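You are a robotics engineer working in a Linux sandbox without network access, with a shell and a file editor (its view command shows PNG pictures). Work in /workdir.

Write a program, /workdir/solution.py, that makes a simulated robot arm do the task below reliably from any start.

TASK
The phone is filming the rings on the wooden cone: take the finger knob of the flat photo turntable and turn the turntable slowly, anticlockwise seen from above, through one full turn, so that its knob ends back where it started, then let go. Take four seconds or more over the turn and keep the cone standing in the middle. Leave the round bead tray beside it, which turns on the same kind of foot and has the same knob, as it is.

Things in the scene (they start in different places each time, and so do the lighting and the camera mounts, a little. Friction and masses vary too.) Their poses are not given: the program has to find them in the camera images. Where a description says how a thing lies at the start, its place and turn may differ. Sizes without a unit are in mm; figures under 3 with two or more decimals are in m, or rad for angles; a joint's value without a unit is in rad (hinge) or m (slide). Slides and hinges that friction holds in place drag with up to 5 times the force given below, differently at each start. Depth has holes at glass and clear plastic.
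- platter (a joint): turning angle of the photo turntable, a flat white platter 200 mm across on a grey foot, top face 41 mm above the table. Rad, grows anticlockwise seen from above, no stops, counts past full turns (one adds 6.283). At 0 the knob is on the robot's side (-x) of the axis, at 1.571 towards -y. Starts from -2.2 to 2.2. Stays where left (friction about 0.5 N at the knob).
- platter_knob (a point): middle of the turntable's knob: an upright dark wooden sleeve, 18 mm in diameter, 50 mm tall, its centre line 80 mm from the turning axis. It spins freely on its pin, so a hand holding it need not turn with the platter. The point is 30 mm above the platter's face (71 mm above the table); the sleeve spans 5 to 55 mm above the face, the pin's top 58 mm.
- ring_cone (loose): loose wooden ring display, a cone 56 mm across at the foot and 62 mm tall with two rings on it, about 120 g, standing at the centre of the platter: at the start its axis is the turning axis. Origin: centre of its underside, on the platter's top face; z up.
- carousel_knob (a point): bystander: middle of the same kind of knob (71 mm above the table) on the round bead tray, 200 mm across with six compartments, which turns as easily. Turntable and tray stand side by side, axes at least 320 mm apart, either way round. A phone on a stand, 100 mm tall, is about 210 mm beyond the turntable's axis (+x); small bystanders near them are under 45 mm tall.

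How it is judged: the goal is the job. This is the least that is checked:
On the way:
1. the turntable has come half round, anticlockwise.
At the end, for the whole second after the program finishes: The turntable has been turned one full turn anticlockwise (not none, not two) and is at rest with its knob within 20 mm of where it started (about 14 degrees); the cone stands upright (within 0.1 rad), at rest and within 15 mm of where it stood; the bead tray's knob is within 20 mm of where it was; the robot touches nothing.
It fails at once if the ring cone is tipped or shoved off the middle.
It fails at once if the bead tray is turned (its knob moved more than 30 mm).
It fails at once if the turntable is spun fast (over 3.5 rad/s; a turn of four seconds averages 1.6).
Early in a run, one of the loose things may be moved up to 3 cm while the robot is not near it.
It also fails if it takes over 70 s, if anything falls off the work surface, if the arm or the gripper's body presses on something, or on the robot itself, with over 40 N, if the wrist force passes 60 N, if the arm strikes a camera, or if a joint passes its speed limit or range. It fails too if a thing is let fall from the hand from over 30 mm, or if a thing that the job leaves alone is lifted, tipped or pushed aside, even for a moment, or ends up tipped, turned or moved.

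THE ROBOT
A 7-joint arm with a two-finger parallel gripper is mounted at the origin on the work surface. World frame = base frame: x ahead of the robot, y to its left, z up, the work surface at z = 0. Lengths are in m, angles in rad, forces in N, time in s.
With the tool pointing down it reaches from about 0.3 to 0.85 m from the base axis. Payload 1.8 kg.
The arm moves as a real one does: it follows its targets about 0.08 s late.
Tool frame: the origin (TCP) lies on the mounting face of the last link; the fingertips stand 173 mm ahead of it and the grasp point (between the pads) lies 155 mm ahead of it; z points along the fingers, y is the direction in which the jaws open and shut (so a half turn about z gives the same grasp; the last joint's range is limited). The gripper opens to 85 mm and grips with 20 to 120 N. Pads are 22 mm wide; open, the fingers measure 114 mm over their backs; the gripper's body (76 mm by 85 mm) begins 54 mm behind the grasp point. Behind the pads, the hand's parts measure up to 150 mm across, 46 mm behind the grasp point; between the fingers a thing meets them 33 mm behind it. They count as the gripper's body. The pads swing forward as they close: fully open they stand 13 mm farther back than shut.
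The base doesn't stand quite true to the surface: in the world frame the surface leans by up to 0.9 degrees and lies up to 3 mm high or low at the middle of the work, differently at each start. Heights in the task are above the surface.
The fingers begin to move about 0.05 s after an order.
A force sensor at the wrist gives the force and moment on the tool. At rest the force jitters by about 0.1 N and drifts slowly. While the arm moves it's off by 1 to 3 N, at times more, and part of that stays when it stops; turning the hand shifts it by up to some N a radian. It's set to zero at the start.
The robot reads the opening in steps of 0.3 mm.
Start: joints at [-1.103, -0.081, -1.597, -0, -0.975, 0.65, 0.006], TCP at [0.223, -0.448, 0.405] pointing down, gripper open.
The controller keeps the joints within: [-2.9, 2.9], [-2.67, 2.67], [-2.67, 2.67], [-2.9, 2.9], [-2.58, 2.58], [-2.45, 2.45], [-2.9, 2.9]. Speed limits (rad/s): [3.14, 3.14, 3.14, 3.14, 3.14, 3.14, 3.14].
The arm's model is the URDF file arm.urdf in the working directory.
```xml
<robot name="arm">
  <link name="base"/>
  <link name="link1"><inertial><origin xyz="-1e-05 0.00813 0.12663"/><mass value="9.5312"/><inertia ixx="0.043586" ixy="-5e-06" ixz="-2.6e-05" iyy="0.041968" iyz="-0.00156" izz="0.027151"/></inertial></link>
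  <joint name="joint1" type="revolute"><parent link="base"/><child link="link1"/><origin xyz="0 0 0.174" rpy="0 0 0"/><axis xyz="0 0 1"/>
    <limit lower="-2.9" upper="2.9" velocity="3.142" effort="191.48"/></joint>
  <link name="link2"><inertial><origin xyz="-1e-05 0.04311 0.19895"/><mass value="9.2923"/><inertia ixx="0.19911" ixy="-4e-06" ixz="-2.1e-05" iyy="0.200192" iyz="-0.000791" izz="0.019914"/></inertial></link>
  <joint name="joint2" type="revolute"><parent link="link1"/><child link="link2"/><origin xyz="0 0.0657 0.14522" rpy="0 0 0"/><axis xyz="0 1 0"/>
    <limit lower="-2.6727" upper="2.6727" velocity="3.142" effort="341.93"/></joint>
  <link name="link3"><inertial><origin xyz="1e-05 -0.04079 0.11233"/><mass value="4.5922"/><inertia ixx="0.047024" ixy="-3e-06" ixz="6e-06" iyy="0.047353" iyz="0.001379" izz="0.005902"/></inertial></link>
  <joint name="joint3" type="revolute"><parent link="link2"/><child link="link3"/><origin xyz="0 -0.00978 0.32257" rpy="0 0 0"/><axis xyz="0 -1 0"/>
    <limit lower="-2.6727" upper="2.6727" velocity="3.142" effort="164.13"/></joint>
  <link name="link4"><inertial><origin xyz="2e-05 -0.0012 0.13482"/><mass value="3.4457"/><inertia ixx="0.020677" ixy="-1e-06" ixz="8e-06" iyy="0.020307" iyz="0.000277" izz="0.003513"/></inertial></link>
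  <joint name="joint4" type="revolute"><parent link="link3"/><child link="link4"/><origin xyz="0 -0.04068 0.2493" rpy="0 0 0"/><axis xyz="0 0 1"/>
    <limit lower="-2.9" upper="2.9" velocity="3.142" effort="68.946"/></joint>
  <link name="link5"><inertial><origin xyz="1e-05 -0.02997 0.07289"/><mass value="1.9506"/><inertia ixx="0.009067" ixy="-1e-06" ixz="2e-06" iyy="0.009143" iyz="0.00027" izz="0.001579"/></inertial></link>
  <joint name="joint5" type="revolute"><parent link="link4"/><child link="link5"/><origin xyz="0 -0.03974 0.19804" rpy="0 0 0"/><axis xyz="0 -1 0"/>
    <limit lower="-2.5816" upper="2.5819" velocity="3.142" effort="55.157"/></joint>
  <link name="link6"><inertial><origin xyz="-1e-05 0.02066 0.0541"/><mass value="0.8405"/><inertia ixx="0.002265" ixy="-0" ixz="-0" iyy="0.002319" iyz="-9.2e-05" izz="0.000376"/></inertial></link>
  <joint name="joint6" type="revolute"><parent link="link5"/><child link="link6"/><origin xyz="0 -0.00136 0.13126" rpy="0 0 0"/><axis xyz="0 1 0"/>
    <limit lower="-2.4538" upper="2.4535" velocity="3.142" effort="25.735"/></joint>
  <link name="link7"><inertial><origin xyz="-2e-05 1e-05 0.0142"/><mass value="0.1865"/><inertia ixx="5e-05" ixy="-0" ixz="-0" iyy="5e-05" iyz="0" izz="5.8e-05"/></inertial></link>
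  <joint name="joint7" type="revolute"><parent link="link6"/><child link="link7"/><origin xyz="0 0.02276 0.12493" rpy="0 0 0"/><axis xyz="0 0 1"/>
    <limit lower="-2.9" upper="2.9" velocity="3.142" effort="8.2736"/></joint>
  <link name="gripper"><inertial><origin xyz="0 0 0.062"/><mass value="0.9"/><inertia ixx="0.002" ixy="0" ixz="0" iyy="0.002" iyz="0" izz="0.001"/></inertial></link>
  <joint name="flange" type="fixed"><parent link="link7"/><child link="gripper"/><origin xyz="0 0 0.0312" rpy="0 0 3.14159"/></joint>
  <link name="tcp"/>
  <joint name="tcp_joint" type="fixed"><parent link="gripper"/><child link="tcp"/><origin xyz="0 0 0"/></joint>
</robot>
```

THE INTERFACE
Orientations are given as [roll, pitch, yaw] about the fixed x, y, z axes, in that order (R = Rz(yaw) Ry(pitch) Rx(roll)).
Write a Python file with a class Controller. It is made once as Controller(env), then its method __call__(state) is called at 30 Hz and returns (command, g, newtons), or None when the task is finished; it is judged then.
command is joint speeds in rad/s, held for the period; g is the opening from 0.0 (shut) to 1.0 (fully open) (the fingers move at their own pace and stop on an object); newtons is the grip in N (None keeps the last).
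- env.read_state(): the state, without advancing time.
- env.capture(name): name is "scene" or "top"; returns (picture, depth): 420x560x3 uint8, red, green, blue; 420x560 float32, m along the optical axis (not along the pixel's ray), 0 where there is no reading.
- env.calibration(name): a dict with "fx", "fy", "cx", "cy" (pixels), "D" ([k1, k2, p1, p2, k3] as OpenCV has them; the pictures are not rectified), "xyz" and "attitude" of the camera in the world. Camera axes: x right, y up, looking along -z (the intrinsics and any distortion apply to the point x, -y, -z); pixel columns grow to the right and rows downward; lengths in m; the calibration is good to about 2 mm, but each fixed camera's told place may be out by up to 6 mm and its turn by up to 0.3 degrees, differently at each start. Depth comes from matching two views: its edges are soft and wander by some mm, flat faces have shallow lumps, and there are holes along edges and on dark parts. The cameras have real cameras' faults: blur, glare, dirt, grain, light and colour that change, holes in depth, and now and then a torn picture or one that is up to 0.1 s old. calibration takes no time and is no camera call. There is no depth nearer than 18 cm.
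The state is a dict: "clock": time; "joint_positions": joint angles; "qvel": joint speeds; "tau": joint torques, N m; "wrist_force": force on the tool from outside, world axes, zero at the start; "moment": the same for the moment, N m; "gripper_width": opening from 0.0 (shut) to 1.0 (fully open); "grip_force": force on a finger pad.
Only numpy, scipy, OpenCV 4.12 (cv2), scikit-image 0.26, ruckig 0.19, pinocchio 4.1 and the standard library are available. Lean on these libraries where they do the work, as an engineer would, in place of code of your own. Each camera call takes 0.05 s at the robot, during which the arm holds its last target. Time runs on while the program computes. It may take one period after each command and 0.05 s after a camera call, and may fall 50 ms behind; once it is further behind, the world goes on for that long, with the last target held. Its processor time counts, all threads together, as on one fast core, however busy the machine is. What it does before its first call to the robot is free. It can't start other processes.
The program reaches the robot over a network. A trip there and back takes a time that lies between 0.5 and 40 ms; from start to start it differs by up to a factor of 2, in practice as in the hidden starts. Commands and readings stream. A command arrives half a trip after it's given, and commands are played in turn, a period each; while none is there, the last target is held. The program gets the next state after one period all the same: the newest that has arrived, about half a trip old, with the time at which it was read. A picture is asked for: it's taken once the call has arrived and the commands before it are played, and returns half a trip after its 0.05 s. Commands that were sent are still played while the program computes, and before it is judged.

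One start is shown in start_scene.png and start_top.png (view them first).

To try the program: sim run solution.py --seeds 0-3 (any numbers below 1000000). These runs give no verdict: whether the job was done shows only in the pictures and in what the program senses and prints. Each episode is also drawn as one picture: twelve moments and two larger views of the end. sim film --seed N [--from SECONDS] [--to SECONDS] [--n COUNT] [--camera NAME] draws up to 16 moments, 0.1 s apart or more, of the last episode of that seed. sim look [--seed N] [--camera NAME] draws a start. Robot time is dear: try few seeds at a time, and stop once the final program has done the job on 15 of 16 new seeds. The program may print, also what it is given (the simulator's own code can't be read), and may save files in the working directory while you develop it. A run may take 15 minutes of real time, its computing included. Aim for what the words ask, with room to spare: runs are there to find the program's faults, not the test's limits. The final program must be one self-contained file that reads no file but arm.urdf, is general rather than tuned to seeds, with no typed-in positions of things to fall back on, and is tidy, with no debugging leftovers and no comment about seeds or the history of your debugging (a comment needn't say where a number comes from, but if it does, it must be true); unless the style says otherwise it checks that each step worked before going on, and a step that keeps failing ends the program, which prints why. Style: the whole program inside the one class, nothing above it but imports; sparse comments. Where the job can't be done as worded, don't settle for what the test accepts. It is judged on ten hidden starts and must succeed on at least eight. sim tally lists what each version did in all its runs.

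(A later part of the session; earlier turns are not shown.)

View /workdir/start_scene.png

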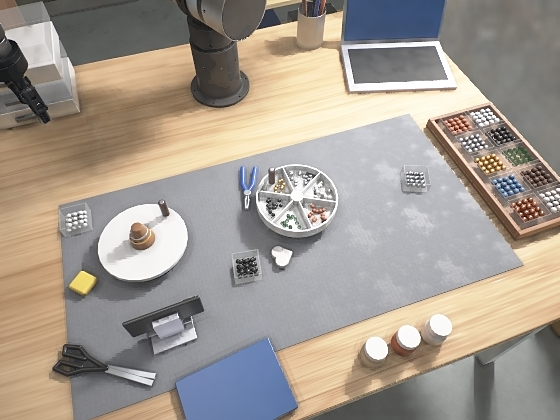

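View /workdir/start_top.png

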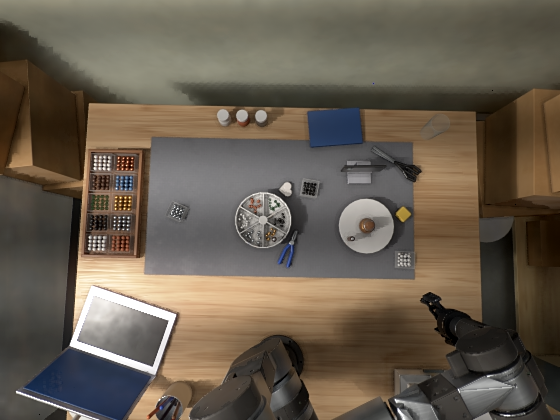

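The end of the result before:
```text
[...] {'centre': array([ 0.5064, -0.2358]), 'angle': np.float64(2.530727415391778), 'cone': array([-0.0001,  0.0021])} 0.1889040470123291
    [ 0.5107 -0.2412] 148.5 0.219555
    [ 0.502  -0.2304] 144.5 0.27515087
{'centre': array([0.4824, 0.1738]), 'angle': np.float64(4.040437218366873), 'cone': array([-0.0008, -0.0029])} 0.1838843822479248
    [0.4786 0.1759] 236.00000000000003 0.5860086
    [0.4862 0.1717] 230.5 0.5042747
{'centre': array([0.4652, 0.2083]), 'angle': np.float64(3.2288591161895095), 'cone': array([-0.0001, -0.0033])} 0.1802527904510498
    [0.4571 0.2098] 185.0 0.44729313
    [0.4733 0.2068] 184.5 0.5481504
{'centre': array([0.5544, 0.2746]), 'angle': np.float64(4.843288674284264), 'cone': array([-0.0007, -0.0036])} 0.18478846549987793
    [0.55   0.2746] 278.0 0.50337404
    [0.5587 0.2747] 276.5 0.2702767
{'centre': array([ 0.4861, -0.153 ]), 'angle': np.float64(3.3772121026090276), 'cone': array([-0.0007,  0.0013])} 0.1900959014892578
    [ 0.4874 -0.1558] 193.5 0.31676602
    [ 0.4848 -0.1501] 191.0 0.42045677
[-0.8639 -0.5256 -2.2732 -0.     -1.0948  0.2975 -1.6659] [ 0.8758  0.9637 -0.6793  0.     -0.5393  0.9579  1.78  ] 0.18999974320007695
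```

```bash
cd /workdir; sim run dev.py --seeds 0-1; ls pics; cat > pl.py <<'E'
import pickle,glob,sys,numpy as np
np.set_printoptions(precision=1,suppress=True,linewidth=200)
log,_=pickle.load(open(sys.argv[1],'rb')); step=int(sys.argv[2]); a=float(sys.argv[3]); b=float(sys.argv[4])
for l in log[::step]:
  if a<=l['clock']<=b: print('%5.2f %-28s'%(l['clock'],l['ph'][-28:]),l['pt']*1e3,(l['pm']-l['pt'])*1e3,'F',l['w'][:3],'Mz %.3f gap %.1f w %.1f gf %.0f'%(l['w'][5],l['gap']*1e3,l['gripper_width']*85,l['grip_force']))
E
```

```text
seed 0: ran (17.53 s, 0.13 s of it while the program computed)
  peaks (forces smoothed over 0.04 s; joint_speed as a share of its limit): {'wrist_N': 16.25, 'joint_speed': 0.29}
  printed:
    t=0.5 view [0.4652 0.2083] 185.0 [-0.1 -3.3]
    Stopped: the thing in the hand does not resist like the turntable's knob.
     pinch: 5.1s maxF 9.1  data/l_1799215356144738265.pkl
seed 1: ran (16.81 s, 0.17 s of it while the program computed)
  peaks (forces smoothed over 0.04 s; joint_speed as a share of its limit): {'wrist_N': 26.2, 'joint_speed': 0.29}
  printed:
    t=0.5 view [ 0.5063 -0.2358] 145.0 [-0.   2.1]
    Stopped: the thing in the hand does not resist like the turntable's knob.
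     pinch: 4.6s maxF 10.1  data/l_1799215355494771558.pkl
seed 0 drawn, picture: /workdir/pics/film_8_0.png
seed 1 drawn, picture: /workdir/pics/film_8_1.png
2 run
film_8_0.png
film_8_1.png
scene.png
top.png
z.png
```

```bash
cd /workdir; python pl.py data/l_1799215356144738265.pkl 4 2.5 16; echo; python pl.py data/l_1799215355494771558.pkl 3 6 15
```

View /workdir/pics/film_8_0.png

```text
 2.57 ake_knob/move_joints/profile [ 220.6 -442.1  240.6] [242.2 427.3 -23.4] F [-5.8 -6.1  0.1] Mz 0.076 gap 46.0 w 46.0 gf 0
 2.70 ake_knob/move_joints/profile [ 220.6 -442.1  240.6] [236.3 482.4 -27.3] F [-5.7 -5.8 -1.4] Mz 0.080 gap 46.0 w 46.0 gf 0
 2.83 ake_knob/move_joints/profile [ 220.6 -442.1  240.6] [223.9 535.7 -31.2] F [-5.  -6.6 -0.5] Mz 0.093 gap 46.0 w 46.0 gf 0
 2.97 ake_knob/move_joints/profile [ 220.6 -442.1  240.6] [206.7 583.2 -34.9] F [-4.6 -7.4  0.2] Mz 0.091 gap 46.0 w 46.0 gf 0
 3.10 ake_knob/move_joints/profile [ 220.6 -442.1  240.6] [190.  618.  -37.8] F [-4.  -7.5 -0.1] Mz 0.106 gap 46.0 w 46.0 gf 0
 3.23 ake_knob/move_joints/profile [ 220.6 -442.1  240.6] [178.1 638.8 -39.6] F [-4.1 -9.2 -1.1] Mz 0.100 gap 46.0 w 46.0 gf 0
 3.37 ake_knob/move_joints/profile [ 220.6 -442.1  240.6] [172.5 646.6 -40.8] F [-4.4 -9.8 -0.5] Mz 0.104 gap 46.0 w 46.0 gf 0
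 3.50 ob/take_knob/zero_force/wait [385.5 201.3 190. ] [6.7 3.1 9.1] F [-3.9 -9.4 -0.5] Mz 0.100 gap 46.0 w 46.0 gf 0
 3.63 ob/take_knob/zero_force/wait [385.5 201.3 190. ] [6.5 2.8 8.9] F [-4.3 -9.7 -0.9] Mz 0.096 gap 46.0 w 46.0 gf 0
 3.77 ke_knob/take_knob/zero_force [385.5 201.3 190. ] [6.4 2.7 8.8] F [-4.  -9.6 -0.5] Mz 0.088 gap 46.0 w 46.0 gf 0
 3.90 ake_knob/take_knob/move_line [385.5 201.3 190. ] [6.3 2.6 8.7] F [ 0.1 -0.3 -0.2] Mz 0.000 gap 46.0 w 46.0 gf 0
 4.03 ake_knob/take_knob/move_line [385.5 201.3 188.5] [ 6.4  2.5 10.2] F [-0.2  0.3  0.4] Mz -0.003 gap 46.0 w 46.0 gf 0
 4.17 ake_knob/take_knob/move_line [385.5 201.3 182.9] [ 6.1  2.4 14.2] F [-0.  -0.1  0.4] Mz -0.002 gap 46.0 w 46.0 gf 0
 4.30 ake_knob/take_knob/move_line [385.5 201.3 174.9] [ 5.2  1.9 16.8] F [-0.  -0.3  0.6] Mz -0.006 gap 46.0 w 46.0 gf 0
 4.43 ake_knob/take_knob/move_line [385.5 201.3 166.9] [ 6.   2.3 16. ] F [-0.1  0.3  0.3] Mz 0.012 gap 46.0 w 46.0 gf 0
 4.57 ake_knob/take_knob/move_line [385.5 201.3 158.9] [ 6.2  2.4 15.2] F [ 0.4  0.1 -0. ] Mz 0.008 gap 46.0 w 46.0 gf 0
 4.70 ake_knob/take_knob/move_line [385.5 201.3 150.9] [ 6.6  2.6 14.9] F [-0.  -0.1  0.5] Mz 0.008 gap 46.0 w 46.0 gf 0
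 4.83 ake_knob/take_knob/move_line [385.5 201.3 142.9] [ 6.8  2.8 14.9] F [ 0.2 -0.1  0.2] Mz 0.002 gap 46.0 w 46.0 gf 0
 4.97 ake_knob/take_knob/move_line [385.5 201.3 134.9] [ 6.9  3.  14.8] F [0.2 0.  0.5] Mz 0.001 gap 46.0 w 46.0 gf 0
 5.10 ake_knob/take_knob/move_line [385.5 201.3 126.9] [ 7.1  3.2 14.8] F [-0.4  0.1 -0.2] Mz -0.002 gap 46.0 w 46.0 gf 0
 5.23 ake_knob/take_knob/move_line [385.5 201.3 118.9] [ 7.2  3.2 14.7] F [ 0.4 -0.3  0.3] Mz 0.002 gap 46.0 w 46.0 gf 0
 5.37 ake_knob/take_knob/move_line [385.5 201.3 110.9] [ 7.4  3.3 14.7] F [0.2 0.1 0.6] Mz -0.001 gap 46.0 w 46.0 gf 0
 5.50 ake_knob/take_knob/move_line [385.5 201.3 102.9] [ 7.5  3.4 14.7] F [-0.3 -0.3 -0. ] Mz 0.007 gap 46.0 w 46.0 gf 0
 5.63 ake_knob/take_knob/move_line [385.5 201.3  94.9] [ 7.7  3.4 14.6] F [-0.3  0.3  0.3] Mz 0.006 gap 46.0 w 46.0 gf 0
 5.77 ake_knob/take_knob/move_line [385.5 201.3  87.7] [ 7.8  3.5 13.8] F [ 0.3 -0.1  0.1] Mz -0.003 gap 46.0 w 46.0 gf 0
 5.90 ake_knob/take_knob/move_line [385.5 201.3  84.3] [ 7.5  3.4 10.3] F [ 0.1 -0.6  0.3] Mz 0.011 gap 46.0 w 46.0 gf 0
 6.03 ob/take_knob/zero_force/wait [385.5 201.3  84. ] [7.6 3.4 8.1] F [ 0.2  0.1 -0. ] Mz -0.001 gap 46.0 w 46.0 gf 0
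 6.17 ob/take_knob/zero_force/wait [385.5 201.3  84. ] [8.  3.7 8.2] F [-0.   0.3  0.3] Mz -0.001 gap 46.0 w 46.0 gf 0
 6.30 ke_knob/take_knob/zero_force [385.5 201.3  84. ] [8.  3.6 8.2] F [0.2 0.  0.2] Mz 0.001 gap 46.0 w 46.0 gf 0
 6.43 ke_knob/take_knob/zero_force [385.5 201.3  84. ] [7.9 3.6 8.1] F [ 0.1 -0.   0.1] Mz 0.007 gap 46.0 w 46.0 gf 0
 6.57 take_knob/take_knob/pinch    [385.5 201.3  84. ] [7.9 3.6 8.2] F [-0.1 -0.3 -0.2] Mz 0.006 gap 44.6 w 45.7 gf 0
 6.70 take_knob/take_knob/pinch    [385.5 201.3  84. ] [8.  3.6 8.2] F [0.  0.2 0.1] Mz 0.005 gap 42.8 w 43.7 gf 0
 6.83 take_knob/take_knob/pinch    [385.5 201.3  84. ] [8.  3.6 8.2] F [-0.4  0.3  0.1] Mz -0.000 gap 40.9 w 42.1 gf 0
 6.97 take_knob/take_knob/pinch    [385.5 201.3  84. ] [7.9 3.6 8.2] F [-0.4  0.  -0.1] Mz -0.000 gap 39.1 w 40.2 gf 0
 7.10 take_knob/take_knob/pinch    [385.5 201.3  84. ] [8.  3.6 8.2] F [-0.2  0.4 -0. ] Mz 0.002 gap 37.3 w 38.5 gf 0
 7.23 take_knob/take_knob/pinch    [385.5 201.3  84. ] [8.  3.6 8.2] F [-0.   0.3  0. ] Mz 0.005 gap 35.5 w 36.6 gf 0
 7.37 take_knob/take_knob/pinch    [385.5 201.3  84. ] [8.  3.6 8.2] F [-0.2  0.3 -0.2] Mz 0.003 gap 33.6 w 34.6 gf 0
 7.50 take_knob/take_knob/pinch    [385.5 201.3  84. ] [8.  3.6 8.2] F [-0.  -0.1  0. ] Mz -0.006 gap 31.8 w 33.0 gf 0
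 7.63 take_knob/take_knob/pinch    [385.4 201.3  84. ] [8.  3.6 8.2] F [0.  0.1 0.1] Mz -0.004 gap 29.9 w 31.0 gf 0
 7.77 take_knob/take_knob/pinch    [385.4 201.3  84. ] [7.5 3.4 8.1] F [-1.4  0.1  1.7] Mz -0.004 gap 28.2 w 29.1 gf 1
 7.90 take_knob/take_knob/pinch    [385.3 201.3  84. ] [7.  3.3 8.2] F [-3.5  0.2  3.8] Mz -0.015 gap 27.0 w 27.7 gf 2
 8.03 take_knob/take_knob/pinch    [385.  201.3  84. ] [6.8 3.2 8.2] F [-5.  -0.5  5.6] Mz -0.011 gap 26.2 w 26.8 gf 2
 8.17 take_knob/take_knob/pinch    [384.8 201.3  84. ] [6.6 2.9 7.5] F [-4.3 -0.3  4.1] Mz -0.015 gap 25.3 w 25.8 gf 2
 8.30 take_knob/take_knob/pinch    [384.5 201.2  84. ] [6.6 2.8 7.3] F [-5.1 -0.4  5.9] Mz -0.013 gap 24.6 w 25.1 gf 2
 8.43 take_knob/take_knob/pinch    [384.3 201.2  84. ] [6.5 2.7 7.1] F [-5.6 -0.7  5.7] Mz -0.014 gap 24.0 w 24.5 gf 3
 8.57 take_knob/take_knob/pinch    [384.  201.2  84. ] [6.6 2.6 7.1] F [-5.4 -0.3  5.7] Mz -0.020 gap 23.4 w 23.8 gf 3
 8.70 take_knob/take_knob/pinch    [383.7 201.2  84. ] [6.6 2.5 7.1] F [-5.8 -0.5  6. ] Mz -0.023 gap 22.9 w 23.2 gf 3
 8.83 take_knob/take_knob/pinch    [383.3 201.1  84. ] [6.7 2.4 7.1] F [-6.1 -0.5  6.2] Mz -0.028 gap 22.4 w 22.9 gf 3
 8.97 take_knob/take_knob/pinch    [383.  201.1  84. ] [6.7 2.5 7.2] F [-6.3 -1.   6.6] Mz -0.027 gap 22.0 w 22.2 gf 3
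 9.10 take_knob/take_knob/pinch    [382.7 201.1  84. ] [6.9 2.6 7.2] F [-6.3 -0.7  6.4] Mz -0.028 gap 21.5 w 21.9 gf 3
 9.23 take_knob/take_knob/pinch    [382.4 201.   84. ] [7.  2.7 7.2] F [-6.3 -0.8  6.3] Mz -0.031 gap 21.1 w 21.5 gf 3
 9.37 take_knob/take_knob/pinch    [382. 201.  84.] [7.1 2.8 7.2] F [-6.  -0.9  6.3] Mz -0.025 gap 20.7 w 20.9 gf 3
 9.50 take_knob/take_knob/pinch    [381.7 201.   84. ] [7.2 2.8 7.2] F [-6.5 -0.8  6.2] Mz -0.025 gap 20.3 w 20.6 gf 3
 9.63 take_knob/take_knob/pinch    [381.4 201.   84. ] [7.3 2.9 7.3] F [-5.8 -0.8  6.2] Mz -0.025 gap 19.8 w 20.2 gf 3
 9.77 take_knob/take_knob/pinch    [381.  200.9  84. ] [7.4 2.9 7.3] F [-6.2 -0.8  6.3] Mz -0.014 gap 19.4 w 19.6 gf 3
 9.90 take_knob/take_knob/pinch    [380.7 200.9  84. ] [7.4 3.  7.3] F [-5.9 -0.7  6.1] Mz -0.022 gap 18.9 w 19.3 gf 3
10.03 take_knob/take_knob/pinch    [380.4 200.9  84. ] [7.5 3.  7.3] F [-5.7 -0.8  5.9] Mz -0.022 gap 18.4 w 18.9 gf 3
10.17 take_knob/take_knob/pinch    [380.1 200.9  84. ] [7.6 3.  7.3] F [-5.9 -0.6  6.1] Mz -0.024 gap 17.9 w 18.3 gf 3
10.30 take_knob/take_knob/pinch    [379.8 200.8  84. ] [7.6 3.  7.3] F [-5.2 -1.1  6.4] Mz -0.021 gap 17.3 w 18.0 gf 6
10.43 take_knob/take_knob/pinch    [379.5 200.8  84. ] [7.8 3.1 7.4] F [-4.6 -1.2  6.2] Mz -0.019 gap 16.7 w 17.3 gf 16
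10.57 take_knob/take_knob/pinch    [379.3 200.8  84. ] [8.  3.1 7.4] F [-4.4 -1.3  5.9] Mz -0.005 gap 15.8 w 17.0 gf 24
10.70 take_knob/take_knob/pinch    [379.1 200.8  84. ] [8.2 3.1 7.4] F [-3.7 -1.2  5.7] Mz -0.012 gap 14.9 w 17.0 gf 24
10.83 take_knob/take_knob/pinch    [378.9 200.7  84. ] [8.4 3.1 7.5] F [-3.6 -1.4  5.6] Mz -0.014 gap 13.9 w 17.0 gf 24
10.97 take_knob/take_knob/pinch    [378.7 200.7  84. ] [8.5 3.1 7.5] F [-3.2 -1.4  5.2] Mz -0.018 gap 12.8 w 17.0 gf 24
11.10 ke_knob/take_knob/pinch/lean [378.6 200.7  84. ] [8.6 3.2 7.5] F [-1.8 -2.4  2.7] Mz -0.007 gap 0.0 w 17.0 gf 24
11.23 ke_knob/take_knob/pinch/lean [378.5 200.7  84. ] [8.6 3.2 7.5] F [-0.5 -2.3 -0. ] Mz -0.006 gap 0.0 w 17.0 gf 24
11.37 ke_knob/take_knob/pinch/lean [378.5 200.7  84. ] [8.6 3.4 7.6] F [ 0.  -2.5 -2.3] Mz -0.002 gap 0.0 w 17.0 gf 24
11.50 ke_knob/take_knob/pinch/lean [378.5 200.7  84. ] [8.5 3.5 7.6] F [ 0.9 -2.3 -4.2] Mz -0.008 gap 0.0 w 17.0 gf 24
11.63 feel_offset/feel_offset/lean [378.4 200.7  84. ] [8.6 3.5 7.6] F [ 1.3 -2.5 -4.7] Mz -0.006 gap 0.0 w 17.0 gf 24
11.77 feel_offset/feel_offset/lean [378.3 200.7  84. ] [8.8 3.5 7.6] F [ 2.2 -2.4 -7.1] Mz 0.002 gap 0.0 w 17.0 gf 25
11.90 feel_offset/feel_offset/lean [378.1 200.7  84. ] [8.8 3.6 7.7] F [ 3.2 -2.3 -9.6] Mz -0.005 gap 0.0 w 17.0 gf 25
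12.03 feel_offset/feel_offset/lean [378.1 200.7  84. ] [8.9 3.6 7.7] F [  3.8  -2.4 -11.5] Mz 0.009 gap 0.0 w 17.0 gf 25
12.17 feel_offset/feel_offset/lean [378.  200.7  84. ] [8.9 3.6 7.7] F [  4.6  -2.  -13.6] Mz 0.012 gap 0.0 w 17.0 gf 25
12.30 feel_offset/feel_offset/lean [378.1 200.7  84. ] [8.8 3.6 7.7] F [  4.9  -1.8 -14.6] Mz 0.015 gap 0.0 w 17.0 gf 25
12.43 feel_offset/feel_offset/lean [378.6 200.7  84. ] [8.3 3.5 7.7] F [  4.9  -1.8 -14.4] Mz 0.011 gap 0.0 w 17.0 gf 25
12.57 feel_offset/feel_offset/lean [379.2 200.8  84. ] [7.7 3.5 7.7] F [  5.2  -1.7 -14.8] Mz 0.014 gap 0.0 w 17.0 gf 25
12.70 feel_offset/feel_offset/lean [379.7 200.8  84. ] [7.2 3.5 7.7] F [  5.5  -1.6 -14.9] Mz 0.011 gap 0.0 w 17.0 gf 25
12.83 feel_offset/feel_offset/lean [380.3 200.9  84. ] [6.6 3.4 7.7] F [  5.6  -1.7 -14.9] Mz 0.015 gap 0.0 w 17.0 gf 25
12.97 feel_offset/feel_offset/lean [380.8 200.9  84. ] [6.1 3.4 7.7] F [  5.6  -1.8 -13.6] Mz 0.018 gap 0.0 w 17.0 gf 25
13.10 feel_offset/feel_offset/lean [381.4 201.   84. ] [5.5 3.3 7.6] F [ 5.3 -1.5 -9.6] Mz 0.005 gap 0.0 w 17.0 gf 25
13.23 feel_offset/feel_offset/lean [381.8 201.   84. ] [5.2 3.3 7.7] F [ 5.  -1.8 -9.5] Mz 0.010 gap 0.0 w 17.0 gf 25
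13.37 feel_offset/feel_offset/lean [382. 201.  84.] [5.  3.3 7.6] F [ 4.5 -1.9 -8.9] Mz 0.009 gap 0.0 w 17.0 gf 25
13.50 feel_offset/feel_offset/lean [382.2 201.   84. ] [4.7 3.2 7.6] F [ 4.5 -2.  -9.5] Mz 0.014 gap 0.0 w 17.0 gf 25
13.63 feel_offset/feel_offset/lean [382.4 201.1  84. ] [4.6 3.3 7.6] F [ 3.7 -2.5 -9.4] Mz 0.008 gap 0.0 w 17.0 gf 25
13.77 withdraw/open_jaws           [382.5 201.1  84. ] [4.7 3.6 7.6] F [ 1.4 -1.8 -6.3] Mz -0.001 gap 21.0 w 18.0 gf 3
13.90 withdraw/open_jaws           [382.5 201.1  84. ] [6.9 5.  9.6] F [-1.1  0.4  0.4] Mz -0.001 gap 26.3 w 23.2 gf 0
14.03 withdraw/open_jaws           [382.5 201.1  84. ] [7.7 4.8 9.4] F [-0.4  0.3  0.3] Mz 0.002 gap 31.6 w 28.4 gf 0
14.17 withdraw/open_jaws           [382.5 201.1  84. ] [7.8 4.4 9.2] F [-0.3  0.3  0.3] Mz 0.004 gap 37.0 w 34.0 gf 0
14.30 withdraw/open_jaws           [382.5 201.1  84. ] [7.8 4.3 9.1] F [-0.2  0.2  0.1] Mz 0.002 gap 42.3 w 39.2 gf 0
14.43 withdraw/open_jaws/wait      [382.5 201.1  84. ] [7.9 4.3 9. ] F [-0.2 -0.3 -0.3] Mz -0.001 gap 46.0 w 44.4 gf 0
14.57 withdraw/open_jaws/wait      [382.5 201.1  84. ] [8.1 4.4 9. ] F [-0.2 -0.1  0.4] Mz -0.007 gap 46.0 w 46.0 gf 0
14.70 withdraw/open_jaws/wait      [382.5 201.1  84. ] [8.2 4.5 9. ] F [-0.2 -0.2  0.2] Mz -0.003 gap 46.0 w 46.0 gf 0
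14.83 withdraw/move_line           [382.5 201.1  84.8] [8.5 4.2 8.2] F [-0.4 -0.2 -0. ] Mz -0.000 gap 46.0 w 46.0 gf 0
14.97 withdraw/move_line           [382.5 201.1  89.4] [8.7 4.2 3.9] F [-0.5 -0.2  0. ] Mz 0.002 gap 46.0 w 46.0 gf 0
15.10 withdraw/move_line           [382.5 201.1  98.4] [ 9.3  4.4 -1.3] F [-0.1  0.5 -0.1] Mz -0.009 gap 46.0 w 46.0 gf 0
15.23 withdraw/move_line           [382.5 201.1 111.8] [ 8.3  3.8 -3.7] F [ 0.3 -0.1 -0.6] Mz -0.002 gap 46.0 w 46.0 gf 0
15.37 withdraw/move_line           [382.5 201.1 127.7] [ 8.   3.6 -4.4] F [-0.  -0.3 -0.4] Mz -0.002 gap 46.0 w 46.0 gf 0
15.50 withdraw/move_line           [382.5 201.1 143.7] [ 7.8  3.5 -3.7] F [ 0.2 -0.4  0.4] Mz 0.005 gap 46.0 w 46.0 gf 0
15.63 withdraw/move_line           [382.5 201.1 159.7] [ 7.2  3.2 -3.8] F [ 0.3 -0.1 -0.1] Mz 0.008 gap 46.0 w 46.0 gf 0
15.77 withdraw/move_line           [382.5 201.1 173.7] [ 6.8  3.  -2. ] F [ 0.  -0.2  0.1] Mz 0.005 gap 46.0 w 46.0 gf 0
15.90 withdraw/move_line           [382.5 201.1 183.5] [6.9 3.  1.8] F [0.2 0.1 0.1] Mz -0.009 gap 46.0 w 46.0 gf 0

 6.08 ob/take_knob/zero_force/wait [ 440.8 -189.9   84. ] [ 7.9 -3.8  8.5] F [-0.2 -0.1  0.3] Mz 0.001 gap 46.0 w 46.0 gf 0
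 6.17 ke_knob/take_knob/zero_force [ 440.8 -189.9   84. ] [ 7.9 -3.8  8.5] F [-0.4 -0.   0. ] Mz -0.004 gap 46.0 w 46.0 gf 0
 6.28 ke_knob/take_knob/zero_force [ 440.8 -189.9   84. ] [ 7.9 -3.8  8.5] F [-0.4 -0.   0.3] Mz 0.004 gap 46.0 w 46.0 gf 0
 6.38 take_knob/take_knob/pinch    [ 440.8 -189.9   84. ] [ 7.9 -3.8  8.5] F [-0.3  0.3 -0.1] Mz 0.003 gap 44.7 w 45.7 gf 0
 6.47 take_knob/take_knob/pinch    [ 440.8 -189.9   84. ] [ 7.9 -3.8  8.5] F [ 0.3  0.1 -0.1] Mz 0.005 gap 43.3 w 44.4 gf 0
 6.58 take_knob/take_knob/pinch    [ 440.8 -189.9   84. ] [ 7.9 -3.8  8.5] F [-0.2  0.2  0.1] Mz 0.003 gap 41.9 w 43.1 gf 0
 6.67 take_knob/take_knob/pinch    [ 440.8 -189.9   84. ] [ 8.  -3.8  8.5] F [ 0.2 -0.1 -0.2] Mz 0.004 gap 40.5 w 41.5 gf 0
 6.78 take_knob/take_knob/pinch    [ 440.8 -189.9   84. ] [ 7.9 -3.8  8.5] F [ 0.2  0.1 -0. ] Mz 0.006 gap 39.2 w 40.2 gf 0
 6.88 take_knob/take_knob/pinch    [ 440.8 -189.9   84. ] [ 7.9 -3.8  8.5] F [ 0.2  0.2 -0.1] Mz -0.004 gap 37.8 w 38.8 gf 0
 6.97 take_knob/take_knob/pinch    [ 440.8 -189.9   84. ] [ 7.9 -3.8  8.5] F [-0.   0.1 -0. ] Mz -0.005 gap 36.4 w 37.5 gf 0
 7.08 take_knob/take_knob/pinch    [ 440.8 -189.9   84. ] [ 7.9 -3.8  8.5] F [0.2 0.1 0.1] Mz -0.004 gap 35.0 w 36.2 gf 0
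 7.17 take_knob/take_knob/pinch    [ 440.8 -189.9   84. ] [ 7.9 -3.8  8.5] F [ 0.3  0.1 -0.1] Mz -0.003 gap 33.7 w 34.6 gf 0
 7.28 take_knob/take_knob/pinch    [ 440.8 -189.9   84. ] [ 7.9 -3.7  8.5] F [ 0.3 -0.1 -0.2] Mz -0.003 gap 32.3 w 33.3 gf 0
 7.38 take_knob/take_knob/pinch    [ 440.8 -189.9   84. ] [ 7.9 -3.8  8.5] F [ 0.1  0.2 -0.1] Mz -0.003 gap 30.9 w 32.0 gf 0
 7.47 take_knob/take_knob/pinch    [ 440.8 -189.9   84. ] [ 7.9 -3.8  8.5] F [0.2 0.1 0.1] Mz 0.007 gap 29.5 w 30.7 gf 0
 7.58 take_knob/take_knob/pinch    [ 440.8 -189.9   84. ] [ 7.9 -3.8  8.5] F [ 0.2 -0.1 -0. ] Mz 0.002 gap 28.2 w 29.4 gf 0
 7.67 take_knob/take_knob/pinch    [ 440.8 -189.9   84. ] [ 7.6 -3.6  8.5] F [-0.2  0.1  0.8] Mz -0.009 gap 26.8 w 27.7 gf 1
 7.78 take_knob/take_knob/pinch    [ 440.8 -189.9   84. ] [ 7.2 -3.4  8.4] F [-1.3  1.1  2.4] Mz -0.012 gap 25.6 w 26.4 gf 1
 7.88 take_knob/take_knob/pinch    [ 440.7 -189.8   84. ] [ 6.9 -3.2  8.4] F [-2.2  1.9  3.4] Mz -0.018 gap 24.7 w 25.5 gf 2
 7.97 take_knob/take_knob/pinch    [ 440.6 -189.8   84. ] [ 6.7 -3.1  8.4] F [-3.   2.4  4.3] Mz -0.020 gap 23.9 w 24.5 gf 2
 8.07 take_knob/take_knob/pinch    [ 440.4 -189.7   84. ] [ 6.5 -3.1  8.4] F [-4.   3.1  5.5] Mz -0.019 gap 23.3 w 23.8 gf 3
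 8.18 take_knob/take_knob/pinch    [ 440.3 -189.6   84. ] [ 6.4 -3.1  8. ] F [-3.6  3.1  4.8] Mz -0.031 gap 22.7 w 23.2 gf 2
 8.28 take_knob/take_knob/pinch    [ 440.1 -189.4   84. ] [ 6.3 -3.1  7.7] F [-3.9  2.8  4.9] Mz -0.022 gap 22.2 w 22.5 gf 2
 8.38 take_knob/take_knob/pinch    [ 440.  -189.3   84. ] [ 6.2 -3.1  7.5] F [-4.   2.9  5.5] Mz -0.025 gap 21.6 w 22.2 gf 3
 8.47 take_knob/take_knob/pinch    [ 439.8 -189.2   84. ] [ 6.1 -3.1  7.2] F [-4.   3.2  4.9] Mz -0.016 gap 21.1 w 21.5 gf 3
 8.57 take_knob/take_knob/pinch    [ 439.6 -189.1   84. ] [ 6.1 -3.1  7.2] F [-4.2  3.   4.8] Mz -0.018 gap 20.6 w 20.9 gf 3
 8.68 take_knob/take_knob/pinch    [ 439.4 -189.    84. ] [ 6.  -3.1  7.2] F [-4.4  3.2  5. ] Mz -0.023 gap 20.2 w 20.6 gf 3
 8.78 take_knob/take_knob/pinch    [ 439.3 -188.8   84. ] [ 6.  -3.1  7.3] F [-4.5  3.3  4.8] Mz -0.023 gap 19.7 w 20.2 gf 3
 8.88 take_knob/take_knob/pinch    [ 439.1 -188.7   84. ] [ 6.  -3.2  7.2] F [-4.7  3.4  5.6] Mz -0.019 gap 19.3 w 19.6 gf 3
 8.97 take_knob/take_knob/pinch    [ 438.9 -188.6   84. ] [ 6.1 -3.2  7.3] F [-5.   3.6  5.2] Mz -0.022 gap 19.0 w 19.3 gf 3
 9.07 take_knob/take_knob/pinch    [ 438.7 -188.4   84. ] [ 6.  -3.3  7.3] F [-4.8  3.4  5.4] Mz -0.019 gap 18.6 w 18.9 gf 3
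 9.18 take_knob/take_knob/pinch    [ 438.5 -188.3   84. ] [ 6.1 -3.3  7.3] F [-4.6  3.5  5.6] Mz -0.024 gap 18.2 w 18.6 gf 3
 9.28 take_knob/take_knob/pinch    [ 438.3 -188.2   84. ] [ 6.1 -3.5  7.3] F [-5.   3.8  5.5] Mz -0.022 gap 17.9 w 18.3 gf 3
 9.38 take_knob/take_knob/pinch    [ 438.1 -188.    84. ] [ 6.2 -3.5  7.3] F [-4.9  3.2  5.8] Mz -0.021 gap 17.6 w 18.0 gf 5
 9.47 take_knob/take_knob/pinch    [ 437.9 -187.9   84. ] [ 6.3 -3.6  7.4] F [-4.5  3.6  5.9] Mz -0.025 gap 17.2 w 17.6 gf 9
 9.57 take_knob/take_knob/pinch    [ 437.7 -187.8   84. ] [ 6.5 -3.7  7.4] F [-4.3  3.6  5.9] Mz -0.020 gap 16.8 w 17.3 gf 15
 9.68 take_knob/take_knob/pinch    [ 437.5 -187.6   84. ] [ 6.6 -3.8  7.5] F [-3.9  3.8  5.7] Mz -0.013 gap 16.3 w 17.3 gf 22
 9.78 take_knob/take_knob/pinch    [ 437.4 -187.5   84. ] [ 6.8 -3.9  7.4] F [-4.   3.6  5.5] Mz -0.016 gap 15.9 w 17.0 gf 24
 9.88 take_knob/take_knob/pinch    [ 437.2 -187.4   84. ] [ 6.9 -4.   7.4] F [-3.5  3.5  5.2] Mz -0.012 gap 15.3 w 17.0 gf 24
 9.97 take_knob/take_knob/pinch    [ 437.  -187.3   84. ] [ 7.  -4.1  7.5] F [-3.4  3.3  4.7] Mz -0.014 gap 14.7 w 17.0 gf 24
10.07 take_knob/take_knob/pinch    [ 436.9 -187.2   84. ] [ 7.1 -4.2  7.5] F [-3.4  1.7  3.1] Mz -0.016 gap 14.0 w 17.0 gf 24
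10.18 take_knob/take_knob/pinch    [ 436.8 -187.1   84. ] [ 7.3 -4.2  7.5] F [-3.2  1.3  1.1] Mz -0.018 gap 13.3 w 17.0 gf 24
10.28 take_knob/take_knob/pinch    [ 436.7 -187.1   84. ] [ 7.3 -4.2  7.6] F [-2.9  0.4 -1.4] Mz -0.023 gap 12.4 w 17.0 gf 24
10.38 ke_knob/take_knob/pinch/lean [ 436.6 -187.    84. ] [ 7.4 -4.2  7.6] F [-2.7 -0.1 -3. ] Mz -0.029 gap 0.0 w 17.0 gf 24
10.47 ke_knob/take_knob/pinch/lean [ 436.6 -187.    84. ] [ 7.4 -4.3  7.6] F [-2.5 -0.9 -5. ] Mz -0.018 gap 0.0 w 17.0 gf 24
10.57 ke_knob/take_knob/pinch/lean [ 436.5 -186.9   84. ] [ 7.5 -4.2  7.6] F [-2.3 -1.3 -6.5] Mz -0.017 gap 0.0 w 17.0 gf 25
10.68 ke_knob/take_knob/pinch/lean [ 436.5 -186.9   84. ] [ 7.5 -4.2  7.7] F [-1.9 -1.4 -8. ] Mz -0.022 gap 0.0 w 17.0 gf 25
10.78 ke_knob/take_knob/pinch/lean [ 436.5 -186.9   84. ] [ 7.6 -4.2  7.7] F [-1.5 -1.7 -9.4] Mz -0.021 gap 0.0 w 17.0 gf 25
10.88 feel_offset/feel_offset/lean [ 436.4 -186.9   84. ] [ 7.6 -4.2  7.7] F [ -1.3  -1.7 -10.1] Mz -0.015 gap 0.0 w 17.0 gf 25
10.97 feel_offset/feel_offset/lean [ 436.3 -186.8   84. ] [ 7.8 -4.3  7.7] F [ -0.9  -2.  -10.9] Mz -0.020 gap 0.0 w 17.0 gf 25
11.07 feel_offset/feel_offset/lean [ 436.1 -186.7   84. ] [ 7.9 -4.3  7.7] F [ -0.4  -2.4 -13.8] Mz -0.012 gap 0.0 w 17.0 gf 25
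11.18 feel_offset/feel_offset/lean [ 436.  -186.6   84. ] [ 8.1 -4.3  7.8] F [  0.   -2.7 -16.3] Mz -0.017 gap 0.0 w 17.0 gf 25
11.28 feel_offset/feel_offset/lean [ 435.9 -186.5   84. ] [ 8.1 -4.4  7.8] F [  0.2  -2.9 -18.4] Mz -0.020 gap 0.0 w 17.0 gf 25
11.38 feel_offset/feel_offset/lean [ 435.8 -186.4   84. ] [ 8.2 -4.4  7.8] F [  1.2  -3.3 -20.4] Mz -0.015 gap 0.0 w 17.0 gf 25
11.47 feel_offset/feel_offset/lean [ 435.8 -186.4   84. ] [ 8.3 -4.5  7.9] F [  1.1  -3.8 -22.3] Mz -0.012 gap 0.0 w 17.0 gf 25
11.57 feel_offset/feel_offset/lean [ 435.8 -186.4   84. ] [ 8.2 -4.4  7.9] F [  1.7  -4.  -22.8] Mz -0.012 gap 0.0 w 17.0 gf 25
11.68 feel_offset/feel_offset/lean [ 436.1 -186.7   84. ] [ 7.9 -4.2  7.9] F [  2.5  -4.4 -23.9] Mz -0.013 gap 0.0 w 17.0 gf 25
11.78 feel_offset/feel_offset/lean [ 436.5 -186.9   84. ] [ 7.6 -3.9  7.9] F [  3.1  -4.4 -24.8] Mz -0.005 gap 0.0 w 17.0 gf 25
11.88 feel_offset/feel_offset/lean [ 436.8 -187.1   84. ] [ 7.2 -3.7  7.9] F [  3.2  -4.7 -25.1] Mz -0.015 gap 0.0 w 17.0 gf 25
11.97 feel_offset/feel_offset/lean [ 437.1 -187.4   84. ] [ 6.9 -3.5  7.9] F [  3.1  -4.8 -25.3] Mz -0.015 gap 0.0 w 17.0 gf 25
12.07 feel_offset/feel_offset/lean [ 437.5 -187.6   84. ] [ 6.5 -3.2  7.9] F [  3.3  -4.9 -25.5] Mz -0.012 gap 0.0 w 17.0 gf 25
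12.18 feel_offset/feel_offset/lean [ 437.8 -187.8   84. ] [ 6.2 -3.   7.9] F [  3.4  -5.  -25.6] Mz -0.011 gap 0.0 w 17.0 gf 25
12.28 feel_offset/feel_offset/lean [ 438.2 -188.1   84. ] [ 5.8 -2.8  7.9] F [  3.6  -5.  -24. ] Mz -0.007 gap 0.0 w 17.0 gf 25
12.38 feel_offset/feel_offset/lean [ 438.5 -188.3   84. ] [ 5.5 -2.5  7.9] F [  3.2  -4.9 -22.7] Mz -0.003 gap 0.0 w 17.0 gf 25
12.47 feel_offset/feel_offset/lean [ 438.8 -188.5   84. ] [ 5.2 -2.3  7.9] F [  2.8  -4.6 -22.1] Mz -0.010 gap 0.0 w 17.0 gf 25
12.57 feel_offset/feel_offset/lean [ 439.  -188.6   84. ] [ 5.1 -2.2  7.8] F [  2.6  -4.4 -21.9] Mz -0.005 gap 0.0 w 17.0 gf 25
12.68 feel_offset/feel_offset/lean [ 439.1 -188.7   84. ] [ 5.  -2.1  7.9] F [  2.1  -3.9 -22.2] Mz -0.001 gap 0.0 w 17.0 gf 25
12.78 feel_offset/feel_offset/lean [ 439.2 -188.8   84. ] [ 5.1 -1.9  7.8] F [  0.9  -3.5 -22. ] Mz -0.010 gap 0.0 w 17.0 gf 25
12.88 feel_offset/feel_offset/lean [ 439.3 -188.8   84. ] [ 5.3 -1.7  7.8] F [ -0.1  -2.5 -21.6] Mz -0.000 gap 0.0 w 17.0 gf 25
12.97 withdraw/open_jaws           [ 439.3 -188.9   84. ] [ 5.3 -1.7  7.8] F [ -1.   -2.1 -21.1] Mz -0.022 gap 18.3 w 17.0 gf 25
13.07 withdraw/open_jaws           [ 439.3 -188.9   84. ] [ 6.5 -1.7  9.3] F [-3.3  2.8 -4.3] Mz -0.016 gap 22.3 w 19.3 gf 2
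13.18 withdraw/open_jaws           [ 439.3 -188.9   84. ] [ 8.4 -2.2 11.3] F [-3.6  2.8 -0.5] Mz -0.012 gap 26.3 w 23.2 gf 2
13.28 withdraw/open_jaws           [ 439.3 -188.9   84. ] [10.2 -2.8 12. ] F [-2.   2.2 -1.4] Mz -0.002 gap 30.3 w 27.1 gf 1
13.38 withdraw/open_jaws           [ 439.3 -188.9   84. ] [11.6 -4.  12.5] F [-1.3  1.3 -0.6] Mz -0.004 gap 34.3 w 31.0 gf 0
13.47 withdraw/open_jaws           [ 439.3 -188.9   84. ] [13.1 -5.1 13.1] F [-0.5  0.3  0.1] Mz 0.001 gap 38.3 w 35.3 gf 0
13.57 withdraw/open_jaws           [ 439.3 -188.9   84. ] [13.9 -5.7 13.2] F [0.2 0.  0.1] Mz -0.005 gap 42.3 w 39.2 gf 0
13.68 withdraw/open_jaws           [ 439.3 -188.9   84. ] [13.6 -5.7 12.8] F [ 0.2 -0.  -0. ] Mz -0.003 gap 46.0 w 43.1 gf 0
13.78 withdraw/open_jaws/wait      [ 439.3 -188.9   84. ] [13.6 -5.7 12.7] F [ 0.4  0.3 -0.3] Mz -0.009 gap 46.0 w 46.0 gf 0
13.88 withdraw/open_jaws/wait      [ 439.3 -188.9   84. ] [13.5 -5.7 12.6] F [ 0.4  0.  -0.1] Mz -0.009 gap 46.0 w 46.0 gf 0
13.97 withdraw/open_jaws/wait      [ 439.3 -188.9   84. ] [13.5 -5.7 12.6] F [ 0.7 -0.1 -0.2] Mz -0.016 gap 46.0 w 46.0 gf 0
14.07 withdraw/move_line           [ 439.3 -188.9   84.3] [13.5 -5.7 12.2] F [ 0.4  0.4 -0.1] Mz 0.000 gap 46.0 w 46.0 gf 0
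14.18 withdraw/move_line           [ 439.3 -188.9   86.5] [13.5 -5.7 10. ] F [ 0.3  0.2 -0.2] Mz 0.001 gap 46.0 w 46.0 gf 0
14.28 withdraw/move_line           [ 439.3 -188.9   91.2] [13.5 -5.7  5.4] F [ 0.4  0.3 -0.4] Mz 0.001 gap 46.0 w 46.0 gf 0
14.38 withdraw/move_line           [ 439.3 -188.9   98.4] [10.3 -4.7 -0.3] F [-0.5  0.1 -0.5] Mz -0.006 gap 46.0 w 46.0 gf 0
14.47 withdraw/move_line           [ 439.3 -188.9  108.1] [ 8.9 -4.1 -2.7] F [-0.2  0.7 -0.8] Mz -0.008 gap 46.0 w 46.0 gf 0
14.57 withdraw/move_line           [ 439.3 -188.9  119.7] [ 8.7 -4.1 -3.8] F [ 0.   0.6 -0.4] Mz -0.007 gap 46.0 w 46.0 gf 0
14.68 withdraw/move_line           [ 439.3 -188.9  131.7] [ 8.2 -4.  -3.7] F [ 0.8  0.1 -0.4] Mz -0.006 gap 46.0 w 46.0 gf 0
14.78 withdraw/move_line           [ 439.3 -188.9  143.7] [ 7.9 -3.9 -3.3] F [ 0.9 -0.  -0.5] Mz -0.005 gap 46.0 w 46.0 gf 0
14.88 withdraw/move_line           [ 439.3 -188.9  155.7] [ 7.4 -3.6 -3.3] F [ 0.5 -0.3  0.3] Mz 0.005 gap 46.0 w 46.0 gf 0
14.97 withdraw/move_line           [ 439.3 -188.9  167.2] [ 6.9 -3.4 -3. ] F [ 0.5 -0.3  0.1] Mz -0.002 gap 46.0 w 46.0 gf 0
```

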